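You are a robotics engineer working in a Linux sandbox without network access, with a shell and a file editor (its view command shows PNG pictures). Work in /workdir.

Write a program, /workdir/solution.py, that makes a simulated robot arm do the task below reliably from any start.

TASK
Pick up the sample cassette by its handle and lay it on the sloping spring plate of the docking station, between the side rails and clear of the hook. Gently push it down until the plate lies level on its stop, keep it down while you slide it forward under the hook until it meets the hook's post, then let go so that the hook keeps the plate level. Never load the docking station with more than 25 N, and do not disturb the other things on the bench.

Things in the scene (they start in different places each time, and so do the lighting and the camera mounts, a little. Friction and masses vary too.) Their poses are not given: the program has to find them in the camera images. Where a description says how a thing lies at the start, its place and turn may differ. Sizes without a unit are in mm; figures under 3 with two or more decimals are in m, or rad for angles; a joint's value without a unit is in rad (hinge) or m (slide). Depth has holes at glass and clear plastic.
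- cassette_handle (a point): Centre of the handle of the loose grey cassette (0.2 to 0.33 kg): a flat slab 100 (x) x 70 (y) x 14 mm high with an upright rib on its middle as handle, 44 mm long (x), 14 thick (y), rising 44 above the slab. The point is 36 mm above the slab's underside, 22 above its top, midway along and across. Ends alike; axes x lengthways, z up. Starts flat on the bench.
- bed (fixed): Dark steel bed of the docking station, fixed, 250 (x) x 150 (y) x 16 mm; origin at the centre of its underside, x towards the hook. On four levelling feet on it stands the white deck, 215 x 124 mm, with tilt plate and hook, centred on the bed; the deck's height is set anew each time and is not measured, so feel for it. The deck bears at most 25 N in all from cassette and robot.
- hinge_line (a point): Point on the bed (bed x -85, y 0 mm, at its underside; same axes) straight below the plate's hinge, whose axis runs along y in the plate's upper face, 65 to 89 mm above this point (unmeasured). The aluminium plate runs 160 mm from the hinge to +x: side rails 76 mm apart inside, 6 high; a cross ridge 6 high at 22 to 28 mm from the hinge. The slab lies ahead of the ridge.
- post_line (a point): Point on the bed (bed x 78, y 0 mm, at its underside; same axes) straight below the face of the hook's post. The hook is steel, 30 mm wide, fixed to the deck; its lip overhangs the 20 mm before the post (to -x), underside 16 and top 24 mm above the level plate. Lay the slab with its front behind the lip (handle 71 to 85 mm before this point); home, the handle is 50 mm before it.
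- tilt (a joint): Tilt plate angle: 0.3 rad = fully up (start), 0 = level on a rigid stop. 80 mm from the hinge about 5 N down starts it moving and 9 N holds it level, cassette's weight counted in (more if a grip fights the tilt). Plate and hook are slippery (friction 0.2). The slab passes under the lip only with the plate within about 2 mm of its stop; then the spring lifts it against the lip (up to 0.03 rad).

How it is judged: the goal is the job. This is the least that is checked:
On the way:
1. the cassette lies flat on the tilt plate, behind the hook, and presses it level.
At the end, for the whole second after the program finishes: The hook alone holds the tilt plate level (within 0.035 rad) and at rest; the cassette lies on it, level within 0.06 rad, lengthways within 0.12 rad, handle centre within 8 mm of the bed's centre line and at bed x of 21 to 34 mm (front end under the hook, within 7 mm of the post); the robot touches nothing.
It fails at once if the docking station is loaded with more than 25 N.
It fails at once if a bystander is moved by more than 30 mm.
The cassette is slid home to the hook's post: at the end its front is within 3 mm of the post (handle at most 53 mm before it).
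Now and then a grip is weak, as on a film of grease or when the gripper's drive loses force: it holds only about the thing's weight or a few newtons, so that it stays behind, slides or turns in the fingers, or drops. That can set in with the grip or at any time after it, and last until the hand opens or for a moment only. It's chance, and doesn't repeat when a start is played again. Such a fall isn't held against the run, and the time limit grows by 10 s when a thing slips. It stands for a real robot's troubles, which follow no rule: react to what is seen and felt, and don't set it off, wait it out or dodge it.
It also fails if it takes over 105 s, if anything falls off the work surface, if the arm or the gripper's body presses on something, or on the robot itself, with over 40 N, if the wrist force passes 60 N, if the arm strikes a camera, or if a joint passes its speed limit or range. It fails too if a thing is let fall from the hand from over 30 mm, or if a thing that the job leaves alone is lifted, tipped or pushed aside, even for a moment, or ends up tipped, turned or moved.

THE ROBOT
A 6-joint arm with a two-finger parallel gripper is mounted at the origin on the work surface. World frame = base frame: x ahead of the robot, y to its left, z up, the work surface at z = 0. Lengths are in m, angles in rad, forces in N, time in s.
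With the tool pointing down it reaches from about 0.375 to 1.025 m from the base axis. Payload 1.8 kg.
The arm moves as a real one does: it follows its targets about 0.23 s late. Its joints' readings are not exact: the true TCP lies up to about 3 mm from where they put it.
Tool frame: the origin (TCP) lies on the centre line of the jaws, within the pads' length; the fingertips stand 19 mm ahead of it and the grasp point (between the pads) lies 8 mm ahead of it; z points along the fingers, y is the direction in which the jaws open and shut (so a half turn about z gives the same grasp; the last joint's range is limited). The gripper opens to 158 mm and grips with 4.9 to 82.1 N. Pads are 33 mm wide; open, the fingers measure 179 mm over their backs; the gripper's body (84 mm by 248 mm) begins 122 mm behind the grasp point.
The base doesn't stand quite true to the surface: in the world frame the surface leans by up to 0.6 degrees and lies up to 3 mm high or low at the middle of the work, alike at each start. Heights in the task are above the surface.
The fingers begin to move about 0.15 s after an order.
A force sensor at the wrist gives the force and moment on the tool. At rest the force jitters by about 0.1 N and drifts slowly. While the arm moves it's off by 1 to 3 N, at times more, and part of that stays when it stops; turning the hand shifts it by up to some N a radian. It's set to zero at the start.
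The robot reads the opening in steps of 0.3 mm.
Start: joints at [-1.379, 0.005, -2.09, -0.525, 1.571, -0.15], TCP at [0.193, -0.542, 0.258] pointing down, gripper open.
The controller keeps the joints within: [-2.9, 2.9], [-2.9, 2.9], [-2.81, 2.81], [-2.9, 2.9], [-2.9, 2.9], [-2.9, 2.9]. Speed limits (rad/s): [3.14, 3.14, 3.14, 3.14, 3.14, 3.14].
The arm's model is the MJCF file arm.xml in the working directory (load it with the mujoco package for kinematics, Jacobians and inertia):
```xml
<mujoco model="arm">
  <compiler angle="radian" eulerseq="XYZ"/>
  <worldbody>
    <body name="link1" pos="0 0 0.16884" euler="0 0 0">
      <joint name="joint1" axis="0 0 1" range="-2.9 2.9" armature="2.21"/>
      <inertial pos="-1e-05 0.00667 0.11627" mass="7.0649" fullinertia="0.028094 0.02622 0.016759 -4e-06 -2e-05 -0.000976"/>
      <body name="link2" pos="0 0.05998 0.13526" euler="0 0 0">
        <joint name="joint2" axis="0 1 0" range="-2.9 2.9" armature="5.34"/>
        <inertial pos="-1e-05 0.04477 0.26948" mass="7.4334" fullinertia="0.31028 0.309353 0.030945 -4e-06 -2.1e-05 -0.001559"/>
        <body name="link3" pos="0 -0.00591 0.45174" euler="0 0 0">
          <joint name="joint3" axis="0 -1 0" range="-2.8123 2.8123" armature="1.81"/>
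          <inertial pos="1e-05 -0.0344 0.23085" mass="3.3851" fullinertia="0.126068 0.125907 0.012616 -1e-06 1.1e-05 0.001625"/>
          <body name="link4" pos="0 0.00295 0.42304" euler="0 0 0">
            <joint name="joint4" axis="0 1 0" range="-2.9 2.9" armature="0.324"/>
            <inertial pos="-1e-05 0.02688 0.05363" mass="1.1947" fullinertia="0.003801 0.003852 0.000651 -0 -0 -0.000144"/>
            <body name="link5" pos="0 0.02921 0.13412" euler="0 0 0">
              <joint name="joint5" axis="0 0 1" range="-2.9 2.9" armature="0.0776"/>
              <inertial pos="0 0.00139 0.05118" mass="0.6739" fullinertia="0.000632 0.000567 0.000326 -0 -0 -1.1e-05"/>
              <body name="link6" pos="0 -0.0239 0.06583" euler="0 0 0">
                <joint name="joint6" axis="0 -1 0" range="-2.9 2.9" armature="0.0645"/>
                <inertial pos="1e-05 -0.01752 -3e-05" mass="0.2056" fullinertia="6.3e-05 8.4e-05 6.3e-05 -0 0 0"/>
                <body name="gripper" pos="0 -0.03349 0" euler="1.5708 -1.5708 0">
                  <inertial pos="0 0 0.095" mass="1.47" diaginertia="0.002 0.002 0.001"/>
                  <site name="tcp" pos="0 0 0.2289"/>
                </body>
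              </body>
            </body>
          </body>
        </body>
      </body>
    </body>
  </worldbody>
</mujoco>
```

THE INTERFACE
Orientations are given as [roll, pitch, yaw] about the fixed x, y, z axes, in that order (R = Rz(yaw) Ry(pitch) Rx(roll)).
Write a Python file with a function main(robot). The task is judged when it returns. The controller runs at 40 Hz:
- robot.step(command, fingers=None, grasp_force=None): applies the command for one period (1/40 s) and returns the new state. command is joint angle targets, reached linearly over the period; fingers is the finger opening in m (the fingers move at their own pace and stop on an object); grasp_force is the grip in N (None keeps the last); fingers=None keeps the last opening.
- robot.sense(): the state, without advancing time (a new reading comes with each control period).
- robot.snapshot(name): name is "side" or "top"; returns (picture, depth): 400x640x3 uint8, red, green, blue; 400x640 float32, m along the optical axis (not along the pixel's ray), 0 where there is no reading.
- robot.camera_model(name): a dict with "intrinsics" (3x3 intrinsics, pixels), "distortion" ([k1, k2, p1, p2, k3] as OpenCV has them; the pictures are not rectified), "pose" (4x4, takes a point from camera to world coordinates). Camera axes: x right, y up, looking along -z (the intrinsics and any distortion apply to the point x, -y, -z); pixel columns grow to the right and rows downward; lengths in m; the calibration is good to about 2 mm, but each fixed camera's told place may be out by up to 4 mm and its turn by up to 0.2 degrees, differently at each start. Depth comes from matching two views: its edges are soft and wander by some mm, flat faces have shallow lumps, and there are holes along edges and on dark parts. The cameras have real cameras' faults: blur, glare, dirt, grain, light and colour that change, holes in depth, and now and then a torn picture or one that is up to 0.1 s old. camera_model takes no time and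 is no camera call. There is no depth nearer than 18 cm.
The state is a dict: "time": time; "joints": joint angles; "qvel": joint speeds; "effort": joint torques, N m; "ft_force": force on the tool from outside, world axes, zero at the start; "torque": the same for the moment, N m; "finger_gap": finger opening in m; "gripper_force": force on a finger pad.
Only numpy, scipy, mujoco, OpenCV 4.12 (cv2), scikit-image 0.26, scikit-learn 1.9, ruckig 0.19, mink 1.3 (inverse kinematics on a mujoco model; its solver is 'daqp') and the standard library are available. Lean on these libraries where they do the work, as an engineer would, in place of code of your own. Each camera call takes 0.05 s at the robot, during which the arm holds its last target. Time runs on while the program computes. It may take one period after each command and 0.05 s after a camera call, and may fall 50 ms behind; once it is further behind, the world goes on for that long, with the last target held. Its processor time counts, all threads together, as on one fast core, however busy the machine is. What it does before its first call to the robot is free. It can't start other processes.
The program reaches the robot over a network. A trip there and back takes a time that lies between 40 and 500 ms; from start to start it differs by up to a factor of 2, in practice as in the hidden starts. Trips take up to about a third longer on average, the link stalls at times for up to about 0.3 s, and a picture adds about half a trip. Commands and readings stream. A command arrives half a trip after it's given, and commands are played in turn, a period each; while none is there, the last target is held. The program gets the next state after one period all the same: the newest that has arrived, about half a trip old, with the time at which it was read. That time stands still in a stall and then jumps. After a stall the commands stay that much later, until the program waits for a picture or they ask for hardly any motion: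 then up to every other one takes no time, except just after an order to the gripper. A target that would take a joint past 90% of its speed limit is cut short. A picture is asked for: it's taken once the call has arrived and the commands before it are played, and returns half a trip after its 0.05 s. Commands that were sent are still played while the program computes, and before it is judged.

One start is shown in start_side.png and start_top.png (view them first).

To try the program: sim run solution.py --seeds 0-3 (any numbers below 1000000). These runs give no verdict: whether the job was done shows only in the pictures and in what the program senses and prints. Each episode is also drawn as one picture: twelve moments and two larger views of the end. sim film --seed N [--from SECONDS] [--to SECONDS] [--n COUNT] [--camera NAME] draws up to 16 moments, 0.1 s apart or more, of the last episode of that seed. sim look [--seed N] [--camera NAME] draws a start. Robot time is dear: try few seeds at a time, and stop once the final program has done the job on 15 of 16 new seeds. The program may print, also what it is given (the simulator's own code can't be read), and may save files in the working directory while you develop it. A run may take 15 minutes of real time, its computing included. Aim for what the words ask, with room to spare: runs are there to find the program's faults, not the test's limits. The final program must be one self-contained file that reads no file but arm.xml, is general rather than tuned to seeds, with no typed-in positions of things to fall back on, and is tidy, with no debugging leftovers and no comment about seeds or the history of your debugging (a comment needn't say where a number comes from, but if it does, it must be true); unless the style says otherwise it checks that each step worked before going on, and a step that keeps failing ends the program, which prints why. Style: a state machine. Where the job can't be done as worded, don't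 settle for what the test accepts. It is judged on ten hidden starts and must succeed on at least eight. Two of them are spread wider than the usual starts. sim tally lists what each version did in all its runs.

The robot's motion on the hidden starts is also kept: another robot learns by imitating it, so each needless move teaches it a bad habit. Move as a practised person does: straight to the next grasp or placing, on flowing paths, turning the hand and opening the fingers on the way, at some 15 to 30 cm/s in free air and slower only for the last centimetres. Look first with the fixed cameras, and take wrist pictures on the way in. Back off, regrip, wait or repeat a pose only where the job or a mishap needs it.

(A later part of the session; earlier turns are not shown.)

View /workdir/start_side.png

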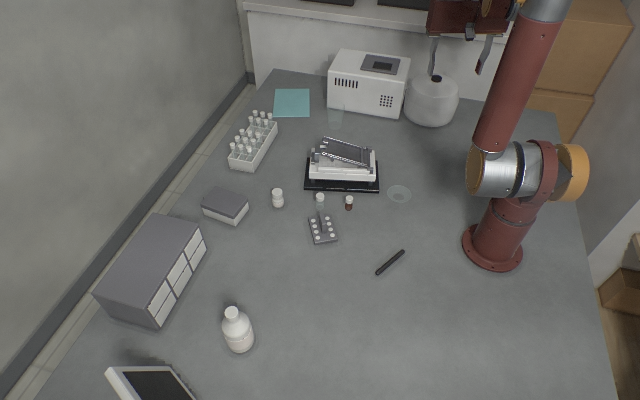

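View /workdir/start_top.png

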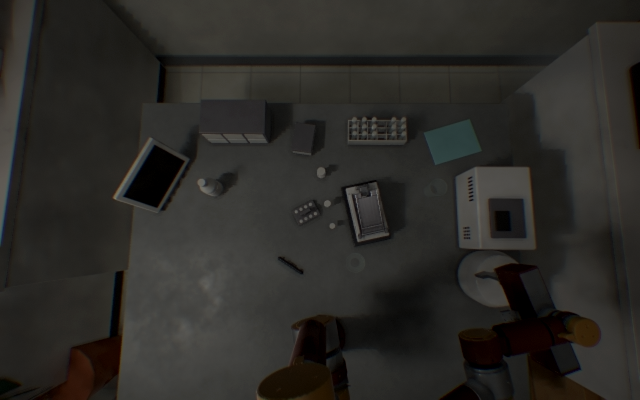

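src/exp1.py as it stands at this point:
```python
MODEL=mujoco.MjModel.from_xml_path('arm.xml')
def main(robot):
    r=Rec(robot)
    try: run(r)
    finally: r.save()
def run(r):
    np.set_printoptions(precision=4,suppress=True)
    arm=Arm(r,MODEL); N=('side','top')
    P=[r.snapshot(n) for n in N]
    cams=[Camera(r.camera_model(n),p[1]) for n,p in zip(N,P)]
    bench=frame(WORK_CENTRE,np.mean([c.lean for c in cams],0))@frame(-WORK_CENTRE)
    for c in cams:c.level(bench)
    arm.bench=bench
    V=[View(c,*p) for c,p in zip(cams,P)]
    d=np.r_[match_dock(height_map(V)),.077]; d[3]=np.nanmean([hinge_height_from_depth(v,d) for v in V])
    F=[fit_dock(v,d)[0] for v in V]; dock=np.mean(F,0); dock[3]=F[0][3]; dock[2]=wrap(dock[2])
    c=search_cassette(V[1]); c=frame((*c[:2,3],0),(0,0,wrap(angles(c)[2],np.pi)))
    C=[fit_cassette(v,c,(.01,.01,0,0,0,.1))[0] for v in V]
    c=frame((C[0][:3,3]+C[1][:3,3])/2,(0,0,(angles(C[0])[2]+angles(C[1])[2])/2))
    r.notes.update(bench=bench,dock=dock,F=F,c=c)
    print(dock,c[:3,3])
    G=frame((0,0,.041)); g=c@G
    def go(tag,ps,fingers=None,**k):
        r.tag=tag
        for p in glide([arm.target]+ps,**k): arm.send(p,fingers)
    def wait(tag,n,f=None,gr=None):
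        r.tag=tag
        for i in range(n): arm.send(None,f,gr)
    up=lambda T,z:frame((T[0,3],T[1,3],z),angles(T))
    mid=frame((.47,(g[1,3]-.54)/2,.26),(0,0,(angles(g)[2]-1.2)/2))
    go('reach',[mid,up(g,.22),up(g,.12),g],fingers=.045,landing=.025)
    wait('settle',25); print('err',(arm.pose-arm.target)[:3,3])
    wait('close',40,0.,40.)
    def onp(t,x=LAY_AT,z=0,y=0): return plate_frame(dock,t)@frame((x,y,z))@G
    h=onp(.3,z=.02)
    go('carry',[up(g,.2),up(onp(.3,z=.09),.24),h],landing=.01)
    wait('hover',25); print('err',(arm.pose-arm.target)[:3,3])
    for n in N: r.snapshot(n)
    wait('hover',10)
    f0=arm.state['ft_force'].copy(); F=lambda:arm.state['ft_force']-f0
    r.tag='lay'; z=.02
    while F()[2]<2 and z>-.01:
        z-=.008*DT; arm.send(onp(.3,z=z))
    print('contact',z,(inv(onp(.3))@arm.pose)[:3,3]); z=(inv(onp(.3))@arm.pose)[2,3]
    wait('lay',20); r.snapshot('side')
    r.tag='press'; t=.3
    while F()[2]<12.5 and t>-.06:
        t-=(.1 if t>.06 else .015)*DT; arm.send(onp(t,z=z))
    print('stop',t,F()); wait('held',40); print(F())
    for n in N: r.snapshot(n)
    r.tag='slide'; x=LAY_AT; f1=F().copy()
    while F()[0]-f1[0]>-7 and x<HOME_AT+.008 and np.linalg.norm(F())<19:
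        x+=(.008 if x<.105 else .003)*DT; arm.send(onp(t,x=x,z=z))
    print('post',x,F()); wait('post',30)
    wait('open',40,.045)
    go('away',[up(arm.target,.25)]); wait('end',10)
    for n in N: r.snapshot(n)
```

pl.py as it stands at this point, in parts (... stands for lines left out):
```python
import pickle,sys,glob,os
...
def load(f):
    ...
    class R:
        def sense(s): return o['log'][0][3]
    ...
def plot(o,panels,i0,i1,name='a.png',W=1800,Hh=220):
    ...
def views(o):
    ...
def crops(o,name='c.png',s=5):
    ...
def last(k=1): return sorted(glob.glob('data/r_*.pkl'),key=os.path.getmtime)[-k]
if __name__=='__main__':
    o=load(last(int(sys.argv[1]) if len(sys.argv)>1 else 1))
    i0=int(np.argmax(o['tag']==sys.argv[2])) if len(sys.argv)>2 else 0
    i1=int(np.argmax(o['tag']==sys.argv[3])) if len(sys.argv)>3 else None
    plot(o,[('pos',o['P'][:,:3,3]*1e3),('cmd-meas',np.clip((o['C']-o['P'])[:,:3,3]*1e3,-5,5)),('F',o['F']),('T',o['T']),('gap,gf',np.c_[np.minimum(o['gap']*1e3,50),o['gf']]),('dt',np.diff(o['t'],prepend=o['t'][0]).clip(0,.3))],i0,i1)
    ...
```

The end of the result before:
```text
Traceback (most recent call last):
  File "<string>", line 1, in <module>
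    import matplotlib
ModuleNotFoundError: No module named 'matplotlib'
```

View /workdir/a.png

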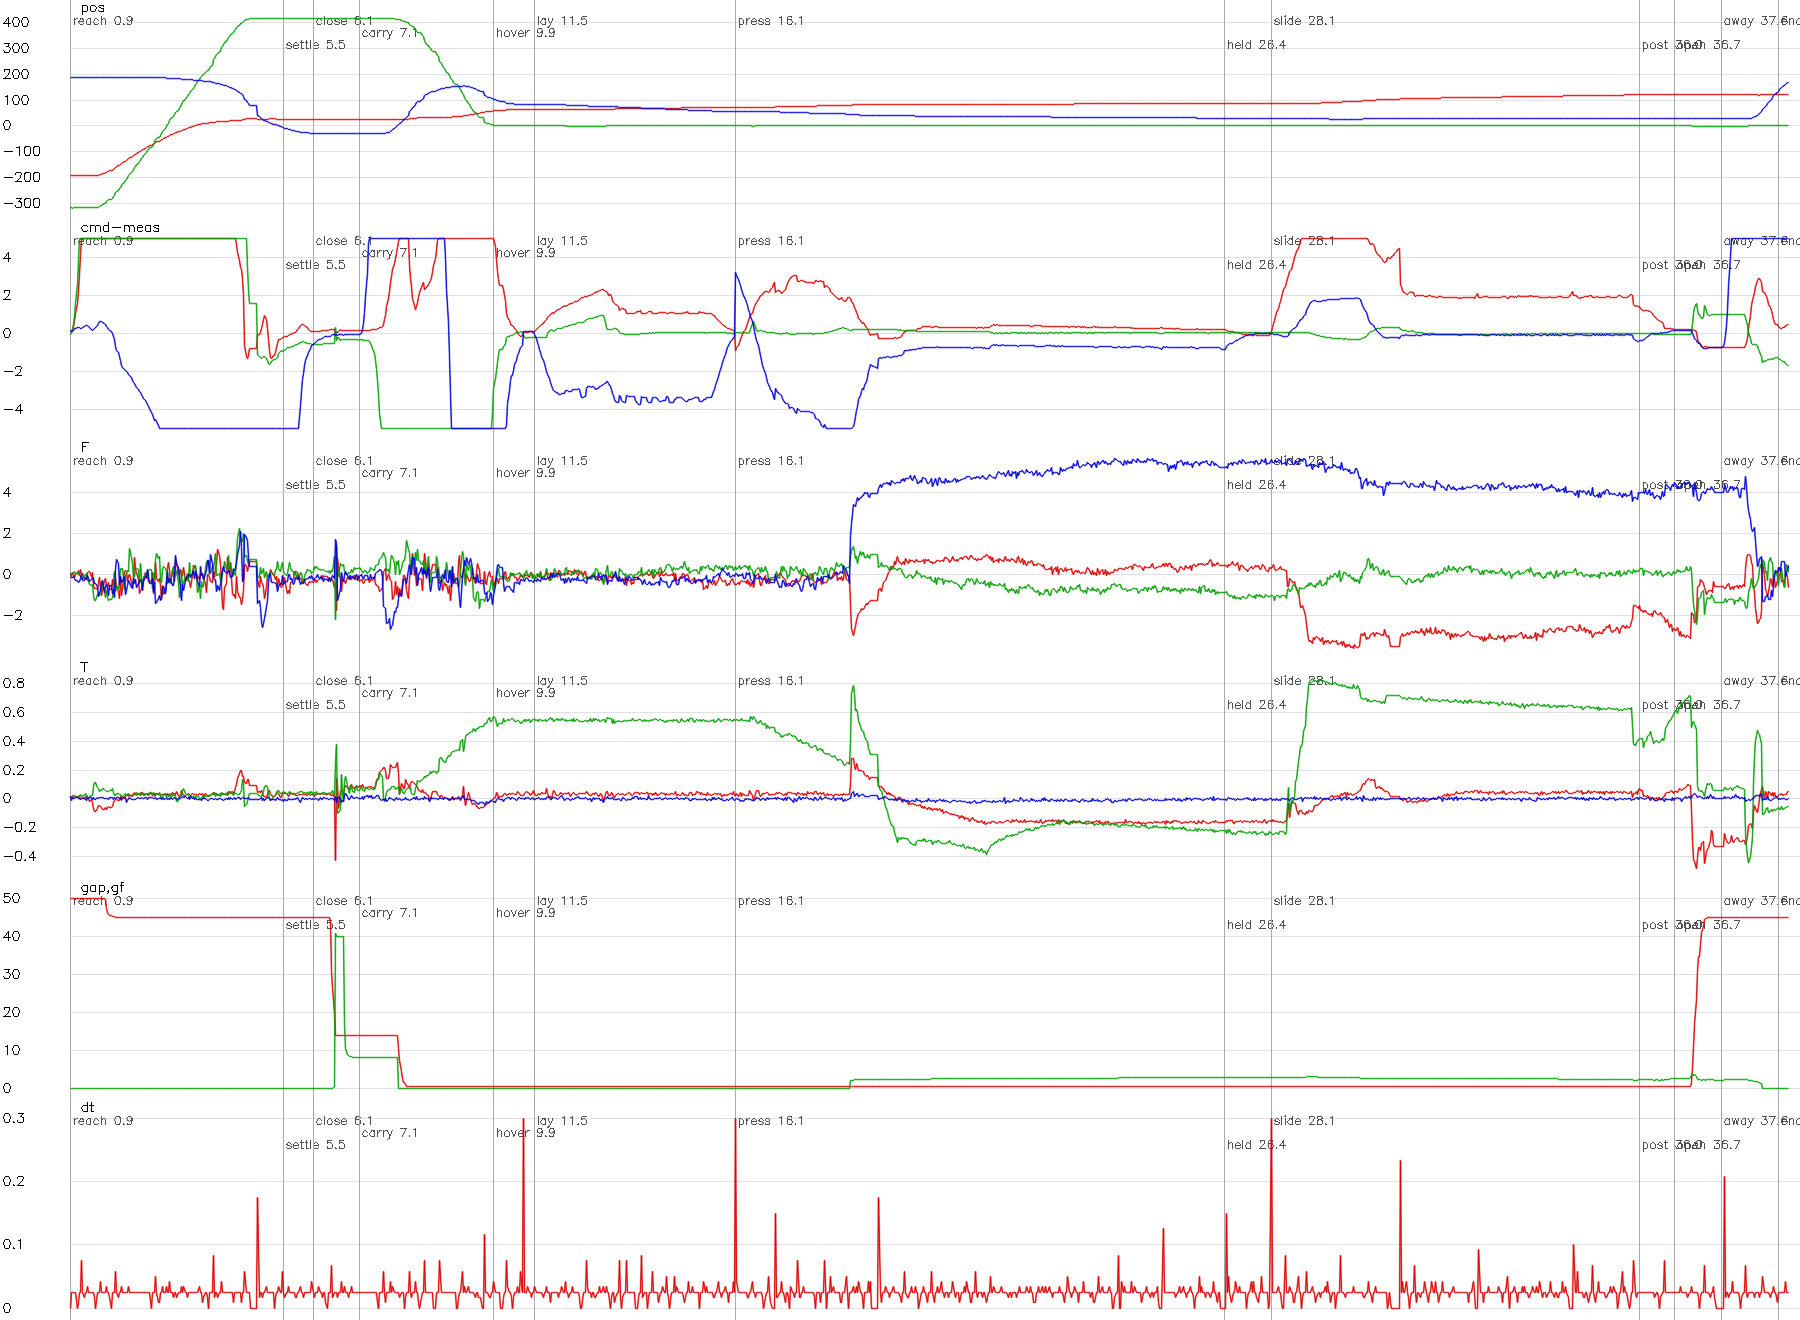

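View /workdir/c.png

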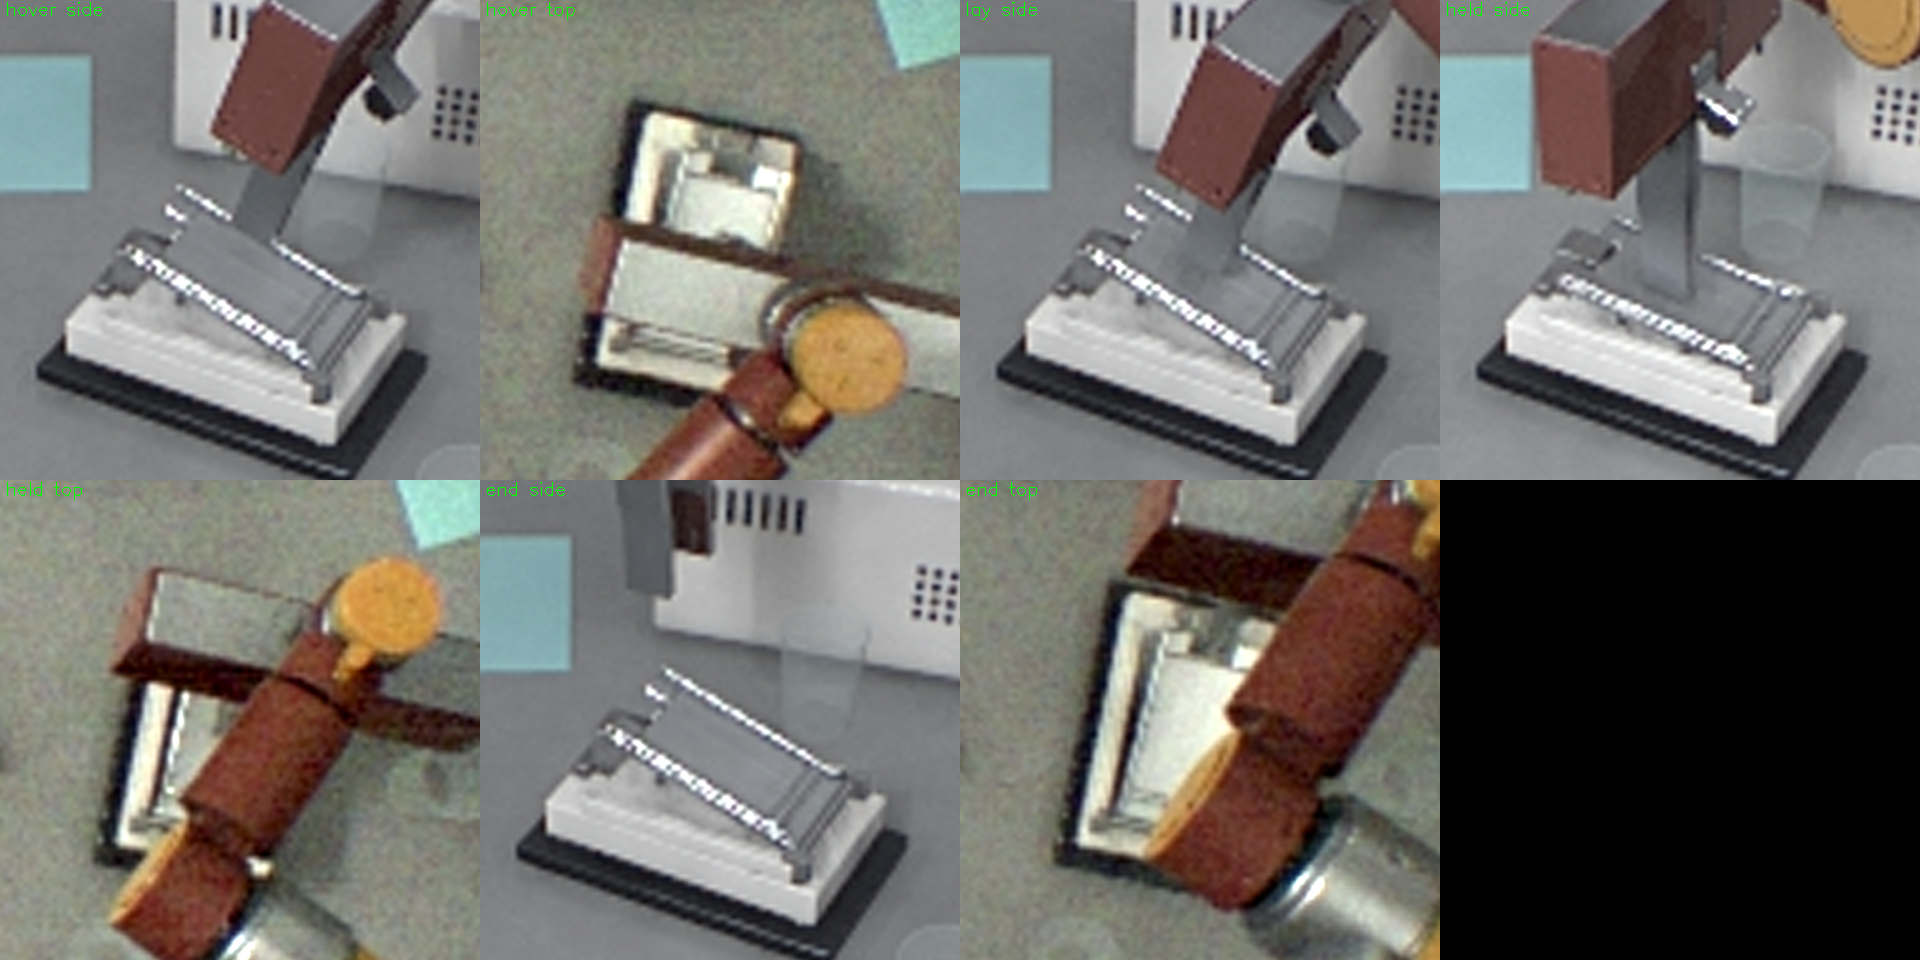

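```bash
cd /workdir; python - <<'E'
s=open('src/exp1.py').read()
s=s.replace("    wait('close',40,0.,40.)\n","    wait('close',40,0.,40.)\n    while arm.state['gripper_force']<30: wait('reopen',25,.03); wait('close',40,0.,40.)\n")
s=s.replace("    f0=arm.state","    if arm.state['finger_gap']<.01: return\n    f0=arm.state")
open('src/exp1.py','w').write(s)
E
cat src/a_head.py src/b_vision.py src/c_arm.py src/rec.py src/exp1.py > e1.py; sim run e1.py --seeds 1; python pl.py 1 settle
```

View /workdir/a.png

View /workdir/c.png

```text
seed 1: ran (31.12 s, 0.33 s of it while the program computed)
  peaks (forces smoothed over 0.04 s; joint_speed as a share of its limit): {'wrist_N': 10.69, 'joint_speed': 0.36}
  printed:
    [0.4481 0.2584 0.2244 0.078 ] [ 0.5643 -0.0892  0.    ]
    err [0.0003 0.0005 0.0006]
    err [ 0.0001 -0.0005  0.0008]
    contact 0.001400000000000011 [-0.0002  0.0002  0.0056]
    stop 0.12749999999999984 [-2.8121 -0.7755 12.6193]
    [-2.4632 -0.2077 11.5656]
    post 0.12105000000000178 [-1.1567 -4.82    3.1258]
    saved data/r_351367_11.pkl
seed 1 drawn, picture: /workdir/pics/film_10_1.png
1 run
```

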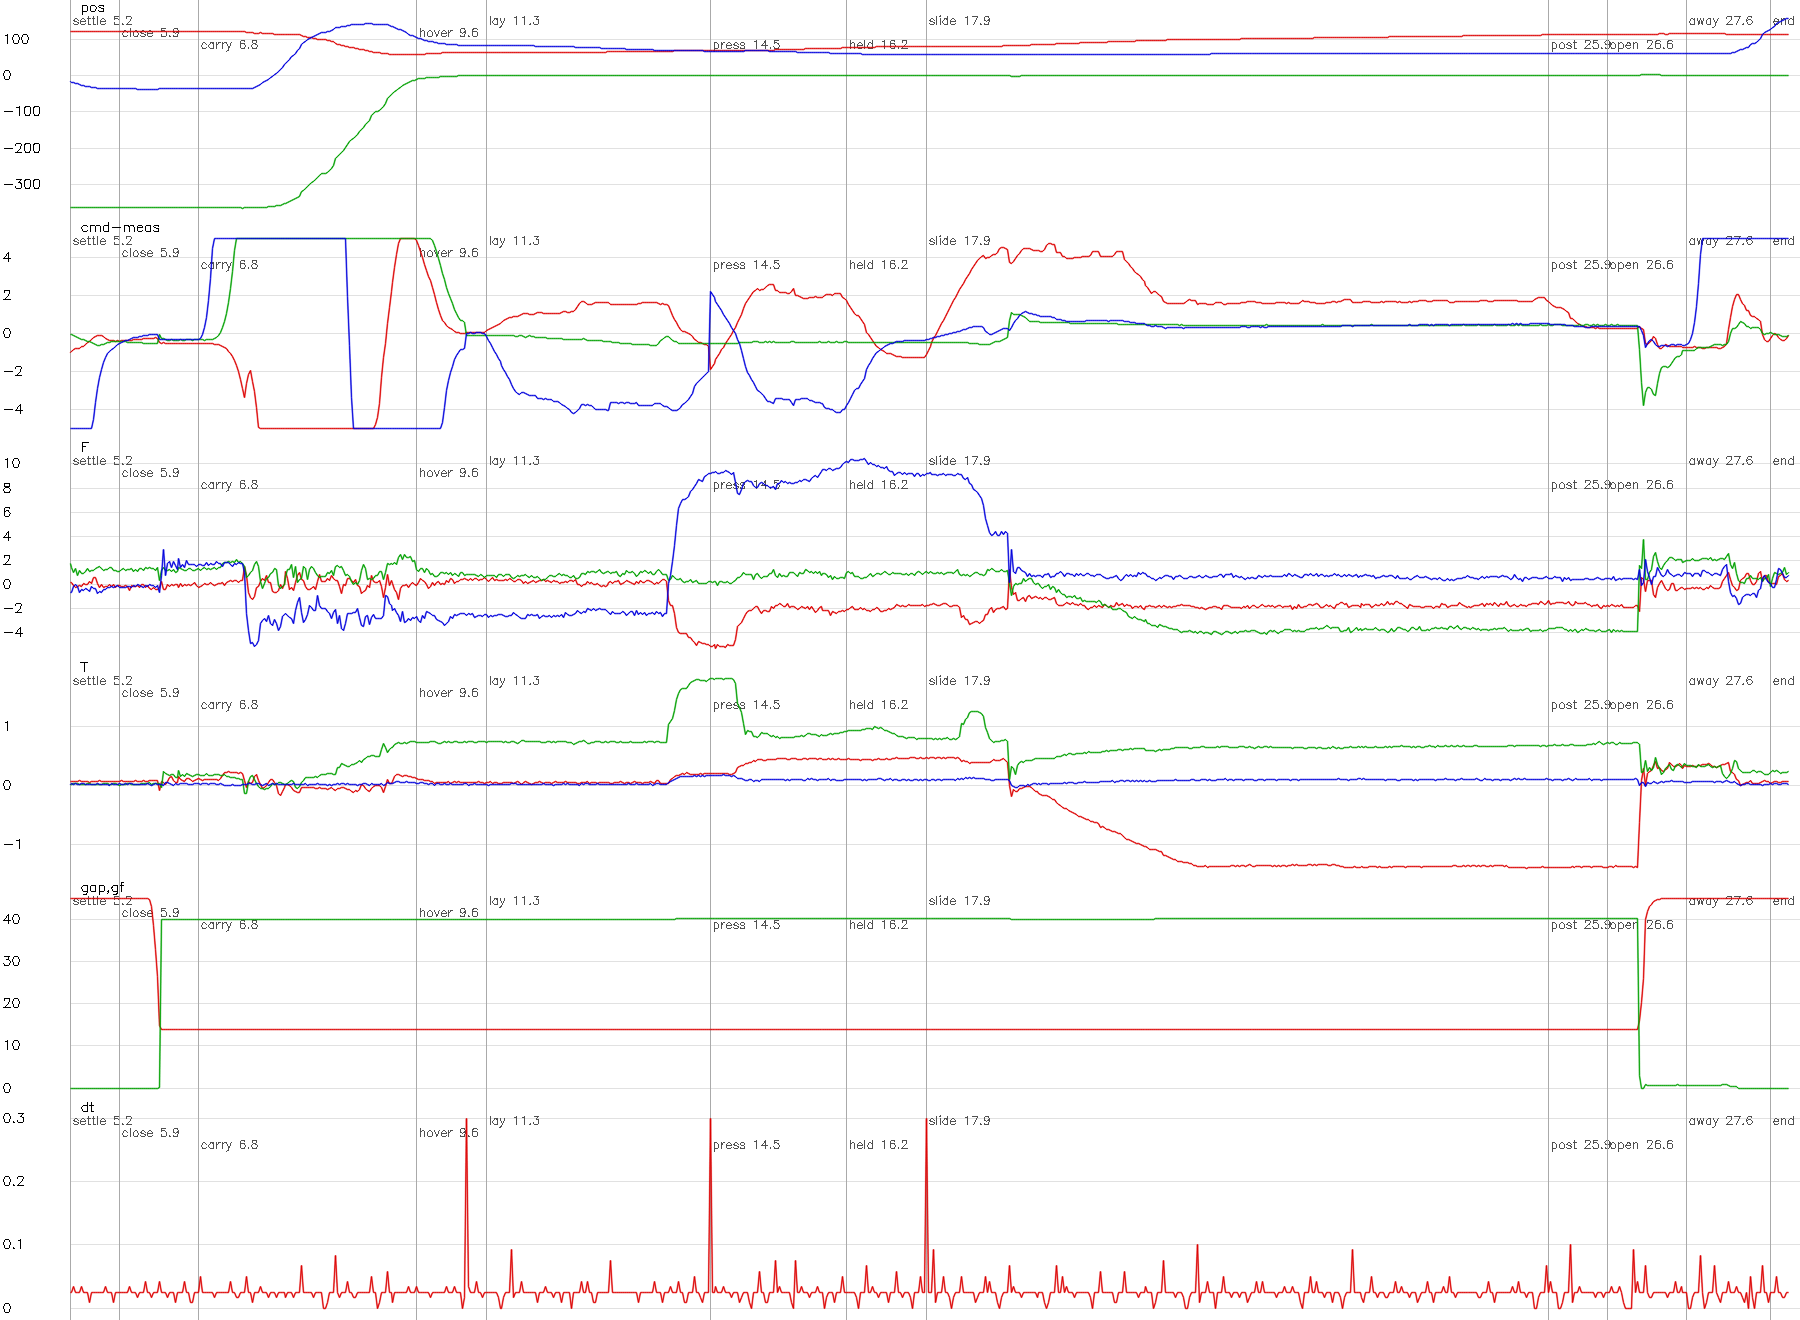

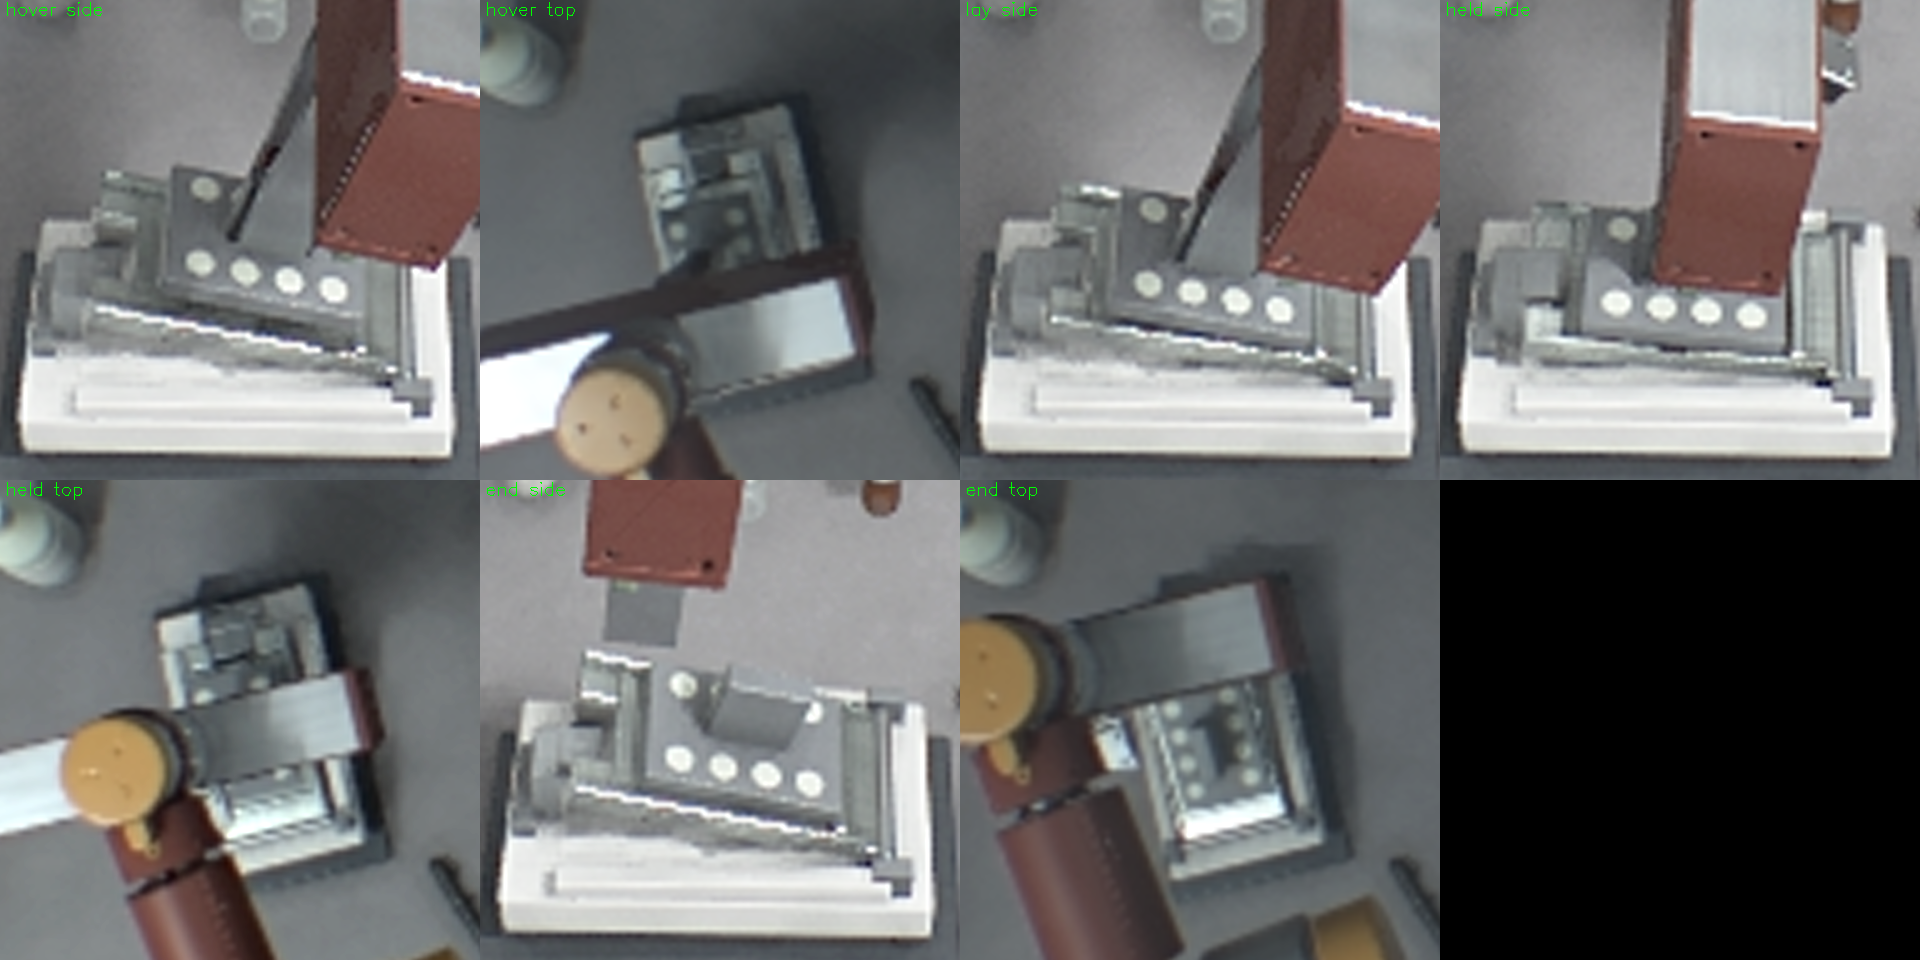

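```bash
cd /workdir; cat > t2.py <<'E'
from pl import *
np.set_printoptions(precision=1,suppress=True,linewidth=200)
o=load(last()); N=o['notes']; a=o['arm']; G=frame((0,0,.041))
print(np.array(N['F'])*1e3)
VV=views(o)
for tag,n,i,v,p,st in VV[2:]:
    if tag=='end': continue
    hand=a.forward(o['log'][i][3]['joints']); pred=hand@inv(G)
    d=N['F'][0 if n=='side' else 1].copy(); d[3]=N['dock'][3]
    sh=[(x,y) for x in np.arange(-.012,.0121,.001) for y in np.arange(-.012,.0121,.001)]
    Ps=np.array([pred@frame((x,y,0)) for x,y in sh]); sc=spot_score(v,Ps); c0=Ps[sc.argmax()]
    c,k=fit_cassette(v,c0,(.01,.01,0,0,.003,.003)); tl=-angles(pred)[1]
    rel=inv(plate_frame(d,tl))@c; nom=inv(plate_frame(N['dock'],tl))@pred
    print(tag,n,k,well_centres(v,c)[0],round(sc.max(),2),'cam-robot',(inv(pred)@c)[:3,3]*1e3,'rel',rel[:3,3]*1e3,'nom',nom[:3,3]*1e3)
    c,k=fit_cassette(v,c0,(.01,.01,.01,0,.1,.1)); print('      free',(inv(pred)@c)[:3,3]*1e3,angles(inv(pred)@c)*57.3)
E
python t2.py
```

```text
[[451.1 257.7 223.1  78. ]
 [445.1 259.1 225.7  78.1]]
hover side 5 [3 4 5 6 7] 0.73 cam-robot [0.  3.9 0. ] rel [82.3  5.4 20.8] nom [85.   0.1 20. ]
      free [-0.9  1.1 -3.9] [ 0.  -0.7 -0. ]
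hover top 3 [2 3 7] 0.7 cam-robot [-5.8  4.6 -0. ] rel [81.8  3.4 19.2] nom [85.   0.1 20. ]
      free [-7.1  5.1  3.8] [ 0.   6.3 -0.9]
lay side 5 [3 4 5 6 7] 0.78 cam-robot [-0.2  3.9 -0. ] rel [83.7  5.9  3.1] nom [86.5  0.6  2.3]
      free [-0.7  2.6 -1.8] [ 0.   0.1 -0.2]
held side 5 [3 4 5 6 7] 0.73 cam-robot [-0.8  3.6  0. ] rel [83.2  5.6  5.5] nom [86.7  0.6  5.1]
      free [-1.1  3.4 -0.4] [-0.   0.6 -0.6]
held top 0 [0 7] 0.18 cam-robot [-7.8  4.7  0. ] rel [81.7  3.9  4.8] nom [86.7  0.6  5.1]
      free [-7.   4.9 -2. ] [-0.  -3.1 -2.9]
```

```bash
cd /workdir; python - <<'E'
s=open('src/exp1.py').read()
i=s.index("    for n in N: r.snapshot(n)\n    wait('hover',10)")
s=s[:i]+'''    if arm.state['finger_gap']<.01: return
    rel=[]
    for n,cam,d in zip(N,cams,F):
        v=View(cam,*r.snapshot(n)); d=d.copy(); d[3]=dock[3]; pred=arm.target@inv(G)
        Ps=np.array([pred@frame((x,y,0)) for x in np.arange(-.012,.0121,.002) for y in np.arange(-.012,.0121,.002)])
        c,k=fit_cassette(v,Ps[spot_score(v,Ps).argmax()],(.01,.01,0,0,.003,.003))
        q=(inv(plate_frame(d,.3))@c)[:3,3]-[LAY_AT,0,.02]; print(n,k,q*1e3)
        if k>=2: rel.append(q)
    ex,ey,ez=np.mean(rel,0); r.notes['rel']=rel
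    def onp(t,x=LAY_AT,z=0,y=0,p=0): return plate_frame(dock,t)@frame((x-ex,y-ey,z))@frame(rpy=(0,p,0))@G
    wait('hover',5)
    Rd=(bench@plate_frame(dock,0))[:3,:3].T
    f0=arm.state['ft_force'].copy(); F=lambda:Rd@(arm.state['ft_force']-f0)
    go('down',[onp(.3,z=.006,p=.01)],speed=.04)
    r.tag='lay'; z=.006
    while F()[2]<1.8 and z>-.01:
        z-=.004*DT; arm.send(onp(.3,z=z,p=.01))
    z=(inv(onp(.3,p=.01))@arm.pose)[2,3]; print('contact',z)
    r.tag='press'; t=.3
    while F()[2]<14 and t>.02:
        t-=.1*DT; arm.send(onp(t,z=z,p=.01))
    wait('held',20)
    r.tag='stop'
    while F()[2]<10 and t>-.06:
        t-=.012*DT; arm.send(onp(t,z=z,p=.01))
    print('stop',t,F()); wait('held',50); print(F())
    y=0; ys=[]
    for sg in (1,-1):
        r.tag='rail'; f1=F().copy()
        while sg*F()[1]>-5.5 and abs(y)<.009 and np.linalg.norm(F())<20:
            y+=sg*.002*DT; arm.send(onp(t+.012,z=z,y=y,p=.01))
        ys.append((inv(onp(t,z=z))@arm.pose)[1,3]); wait('w',10)
    print('rails',ys); r.notes['rails']=ys
    go('mid',[onp(t+.003,z=z,y=np.mean(ys),p=.01)],speed=.004); y=np.mean(ys);t+=.003; wait('w',15)
    r.tag='slide'; x=LAY_AT; f1=F().copy()
    while F()[0]>-7 and x<HOME_AT+.008 and np.linalg.norm(F())<19:
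        x+=(.010 if x<.105 else .002)*DT; arm.send(onp(0,x=x,y=y,z=z+t*.085,p=.01-t))
    print('post',x,F()); wait('post',40)
    wait('open',40,.045)
    go('away',[up(arm.target,.25)]); wait('end',10)
    for n in N: r.snapshot(n)
'''
s=s.replace("40.)","50.)")
open('src/exp2.py','w').write(s)
E
cat src/a_head.py src/b_vision.py src/c_arm.py src/rec.py src/exp2.py > e1.py; sim run e1.py --seeds 1; sed -i "s/('pos',o\['P'\]\[:,:3,3\]\*1e3)/('pos',((o['P'][:,:3,3]-[.085,0,.041])*1e3).clip(-8,35))/" pl.py; python pl.py 1 down
```

View /workdir/a.png

View /workdir/c.png

```text
seed 1: ran (49.45 s, 0.33 s of it while the program computed)
  peaks (forces smoothed over 0.04 s; joint_speed as a share of its limit): {'wrist_N': 23.99, 'joint_speed': 0.36}
  printed:
    [0.4481 0.2584 0.2244 0.078 ] [ 0.5643 -0.0892  0.    ]
    err [0.0003 0.0005 0.0006]
    err [ 0.0001 -0.0005  0.0008]
    side 5 [-2.6952  5.3778  0.8166]
    top 3 [-3.3646  3.4914 -0.8159]
    contact 6.356384100923875e-05
    stop -0.013000000000000277 [-1.9827 -0.4969 10.2155]
    [-2.5251 -0.2704 12.0057]
    rails [np.float64(0.00412192865853267), np.float64(-1.0672898409391784e-05)]
    post 0.11569999999999885 [-5.6757 -7.5762 16.7124]
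    saved data/r_351367_12.pkl
seed 1 drawn, picture: /workdir/pics/film_11_1.png
1 run
```

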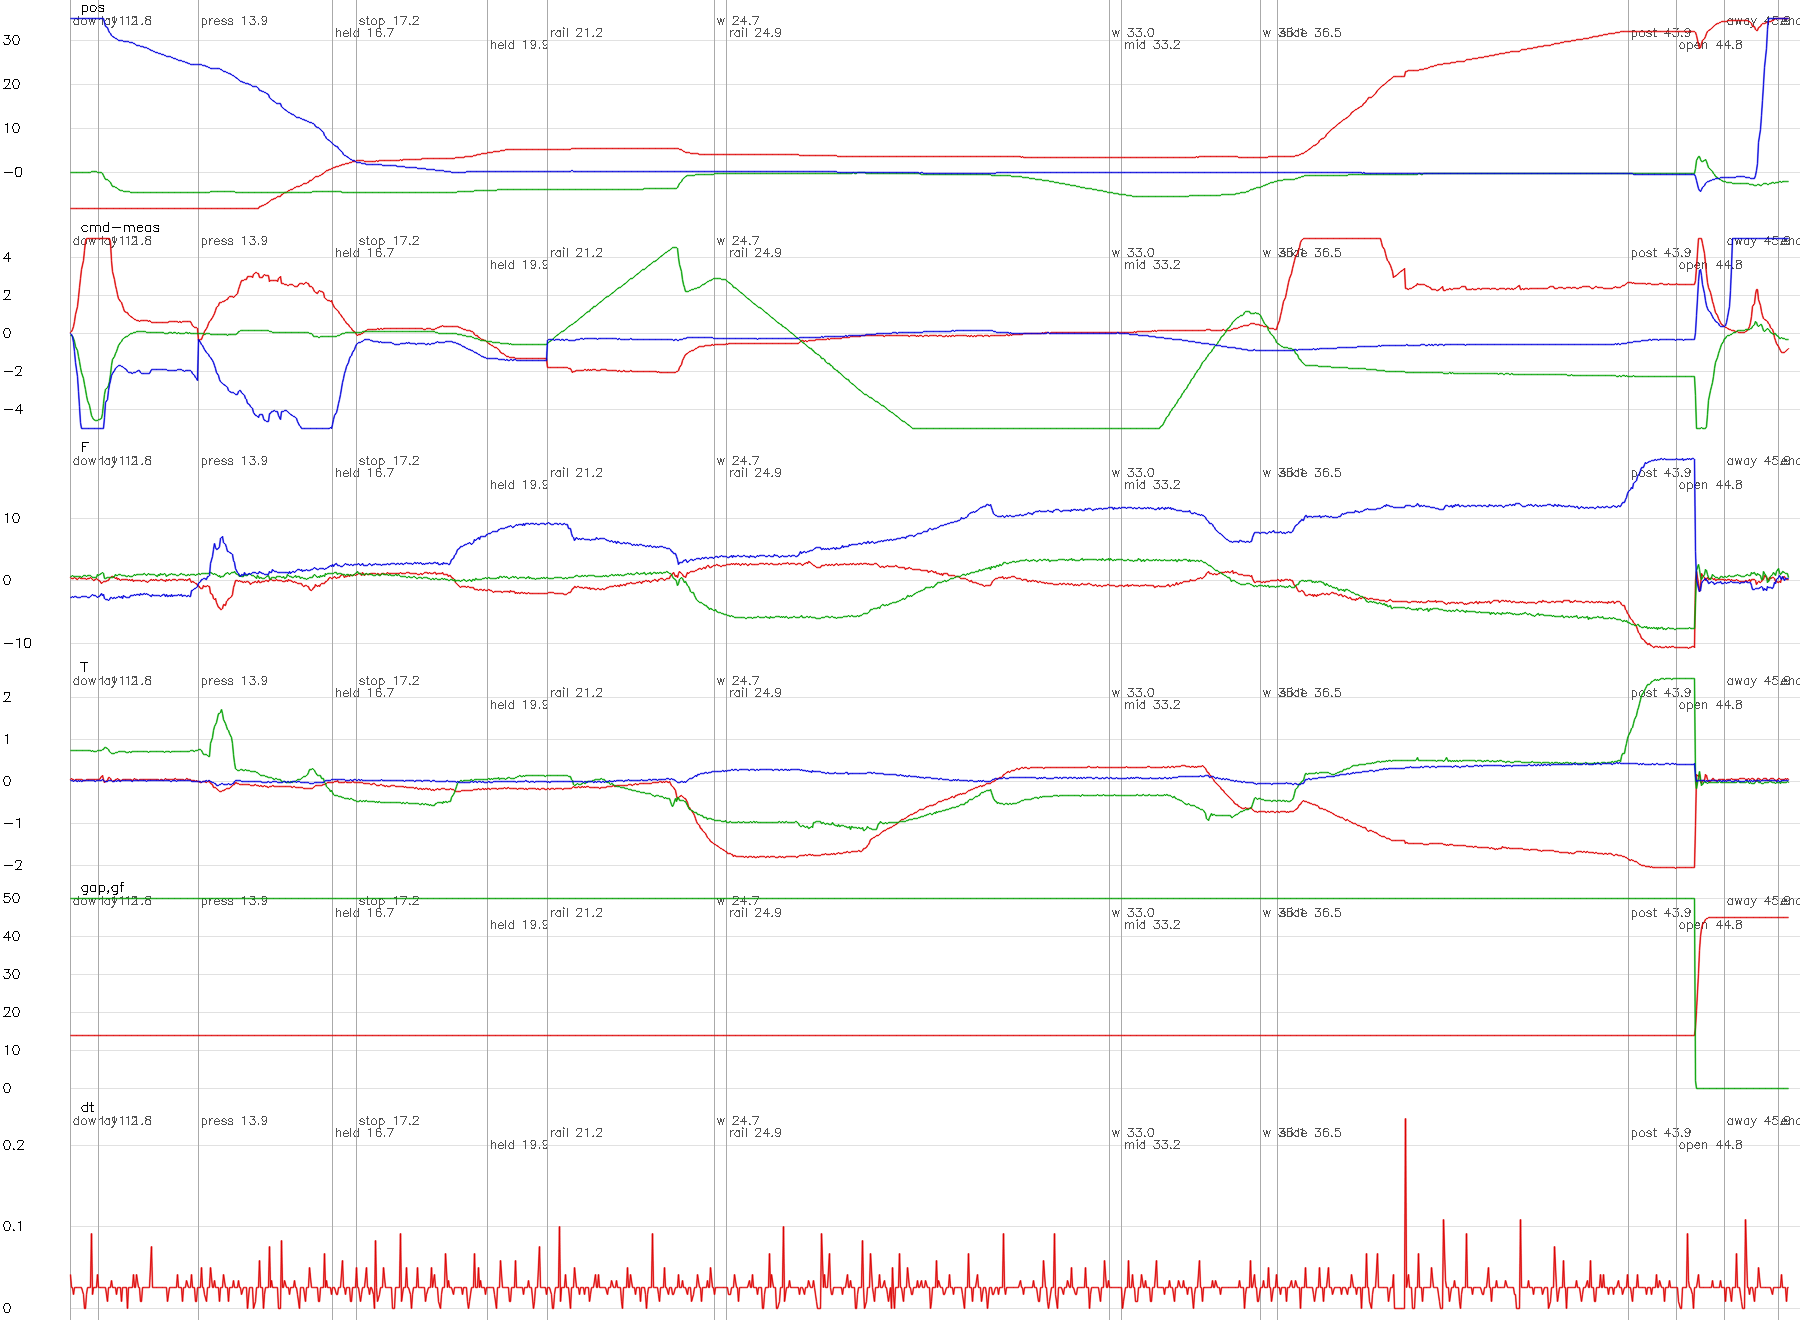

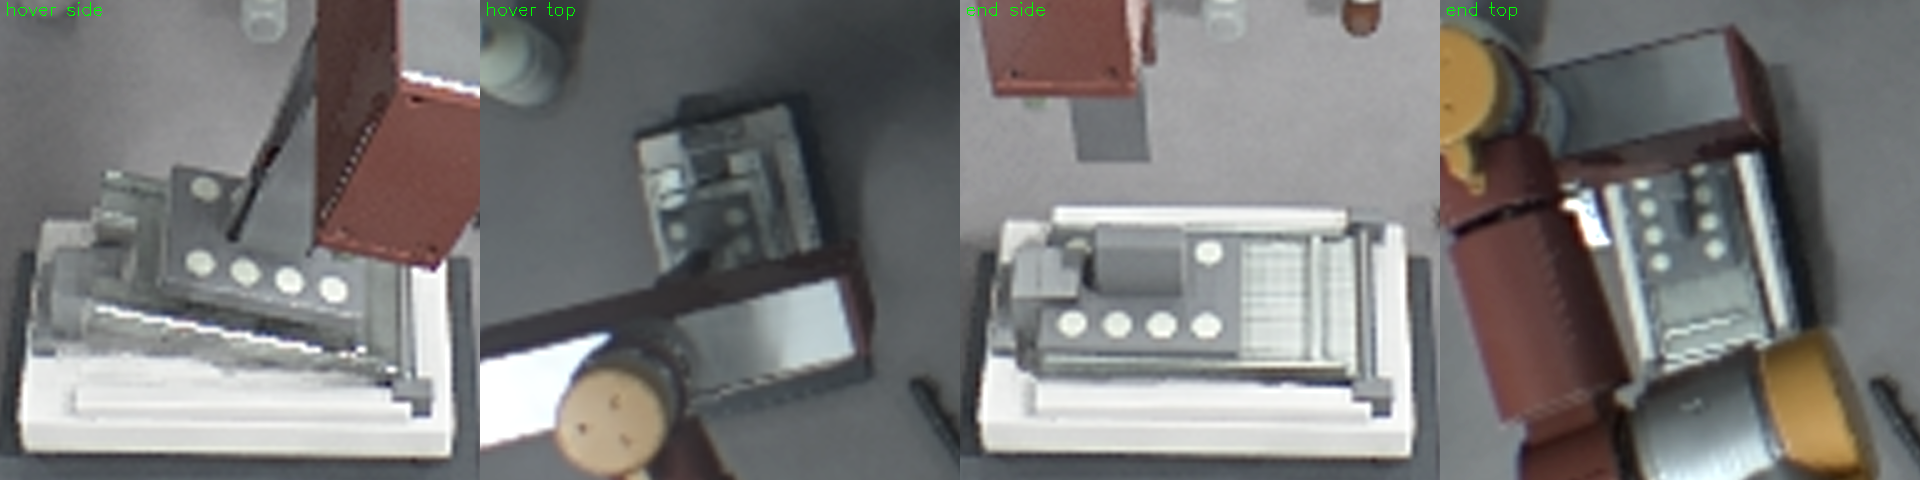

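```bash
cd /workdir; cat > t3.py <<'E'
from pl import *
o=load(last()); L=o['log']; D=mujoco.MjData(M)
qc=np.array([l[1] for l in L]); q=np.array([l[3]['joints'] for l in L]); ef=np.array([l[3]['effort'] for l in L])
g=[];te=[]
for l in L:
    D.qpos[:]=l[3]['joints']; mujoco.mj_forward(M,D); g.append(D.qfrc_bias.copy())
    jp=np.zeros((3,6));jr=jp.copy(); mujoco.mj_jac(M,D,jp,jr,D.site_xpos[0]+D.site_xmat[0].reshape(3,3)[:,2]*.04,M.site_bodyid[0]); te.append(jp.T@l[3]['ft_force'])
g=np.array(g);te=np.array(te)
from scipy.ndimage import uniform_filter1d as uf
i0=int(np.argmax(o['tag']=='down')); i1=int(np.argmax(o['tag']=='away'))
sh=np.vstack([qc[:1].repeat(17,0),qc[:-17]])
P=[]
for j in range(6):
    s=[1,1,1,3,3,3][j]
    P.append((f'j{j+1} err mrad (r), (effort-g)*{s} (g), -Jt F*{s} (b), q-q0 (k)',np.c_[((sh-q)[:,j]*1e3).clip(-15,15),uf((ef-g)[:,j],3)*s,-te[:,j]*s,((q[:,j]-q[i0+450,j])*1e3).clip(-12,12)]))
plot(o,P,i0,i1)
E
python t3.py
```

View /workdir/a.png

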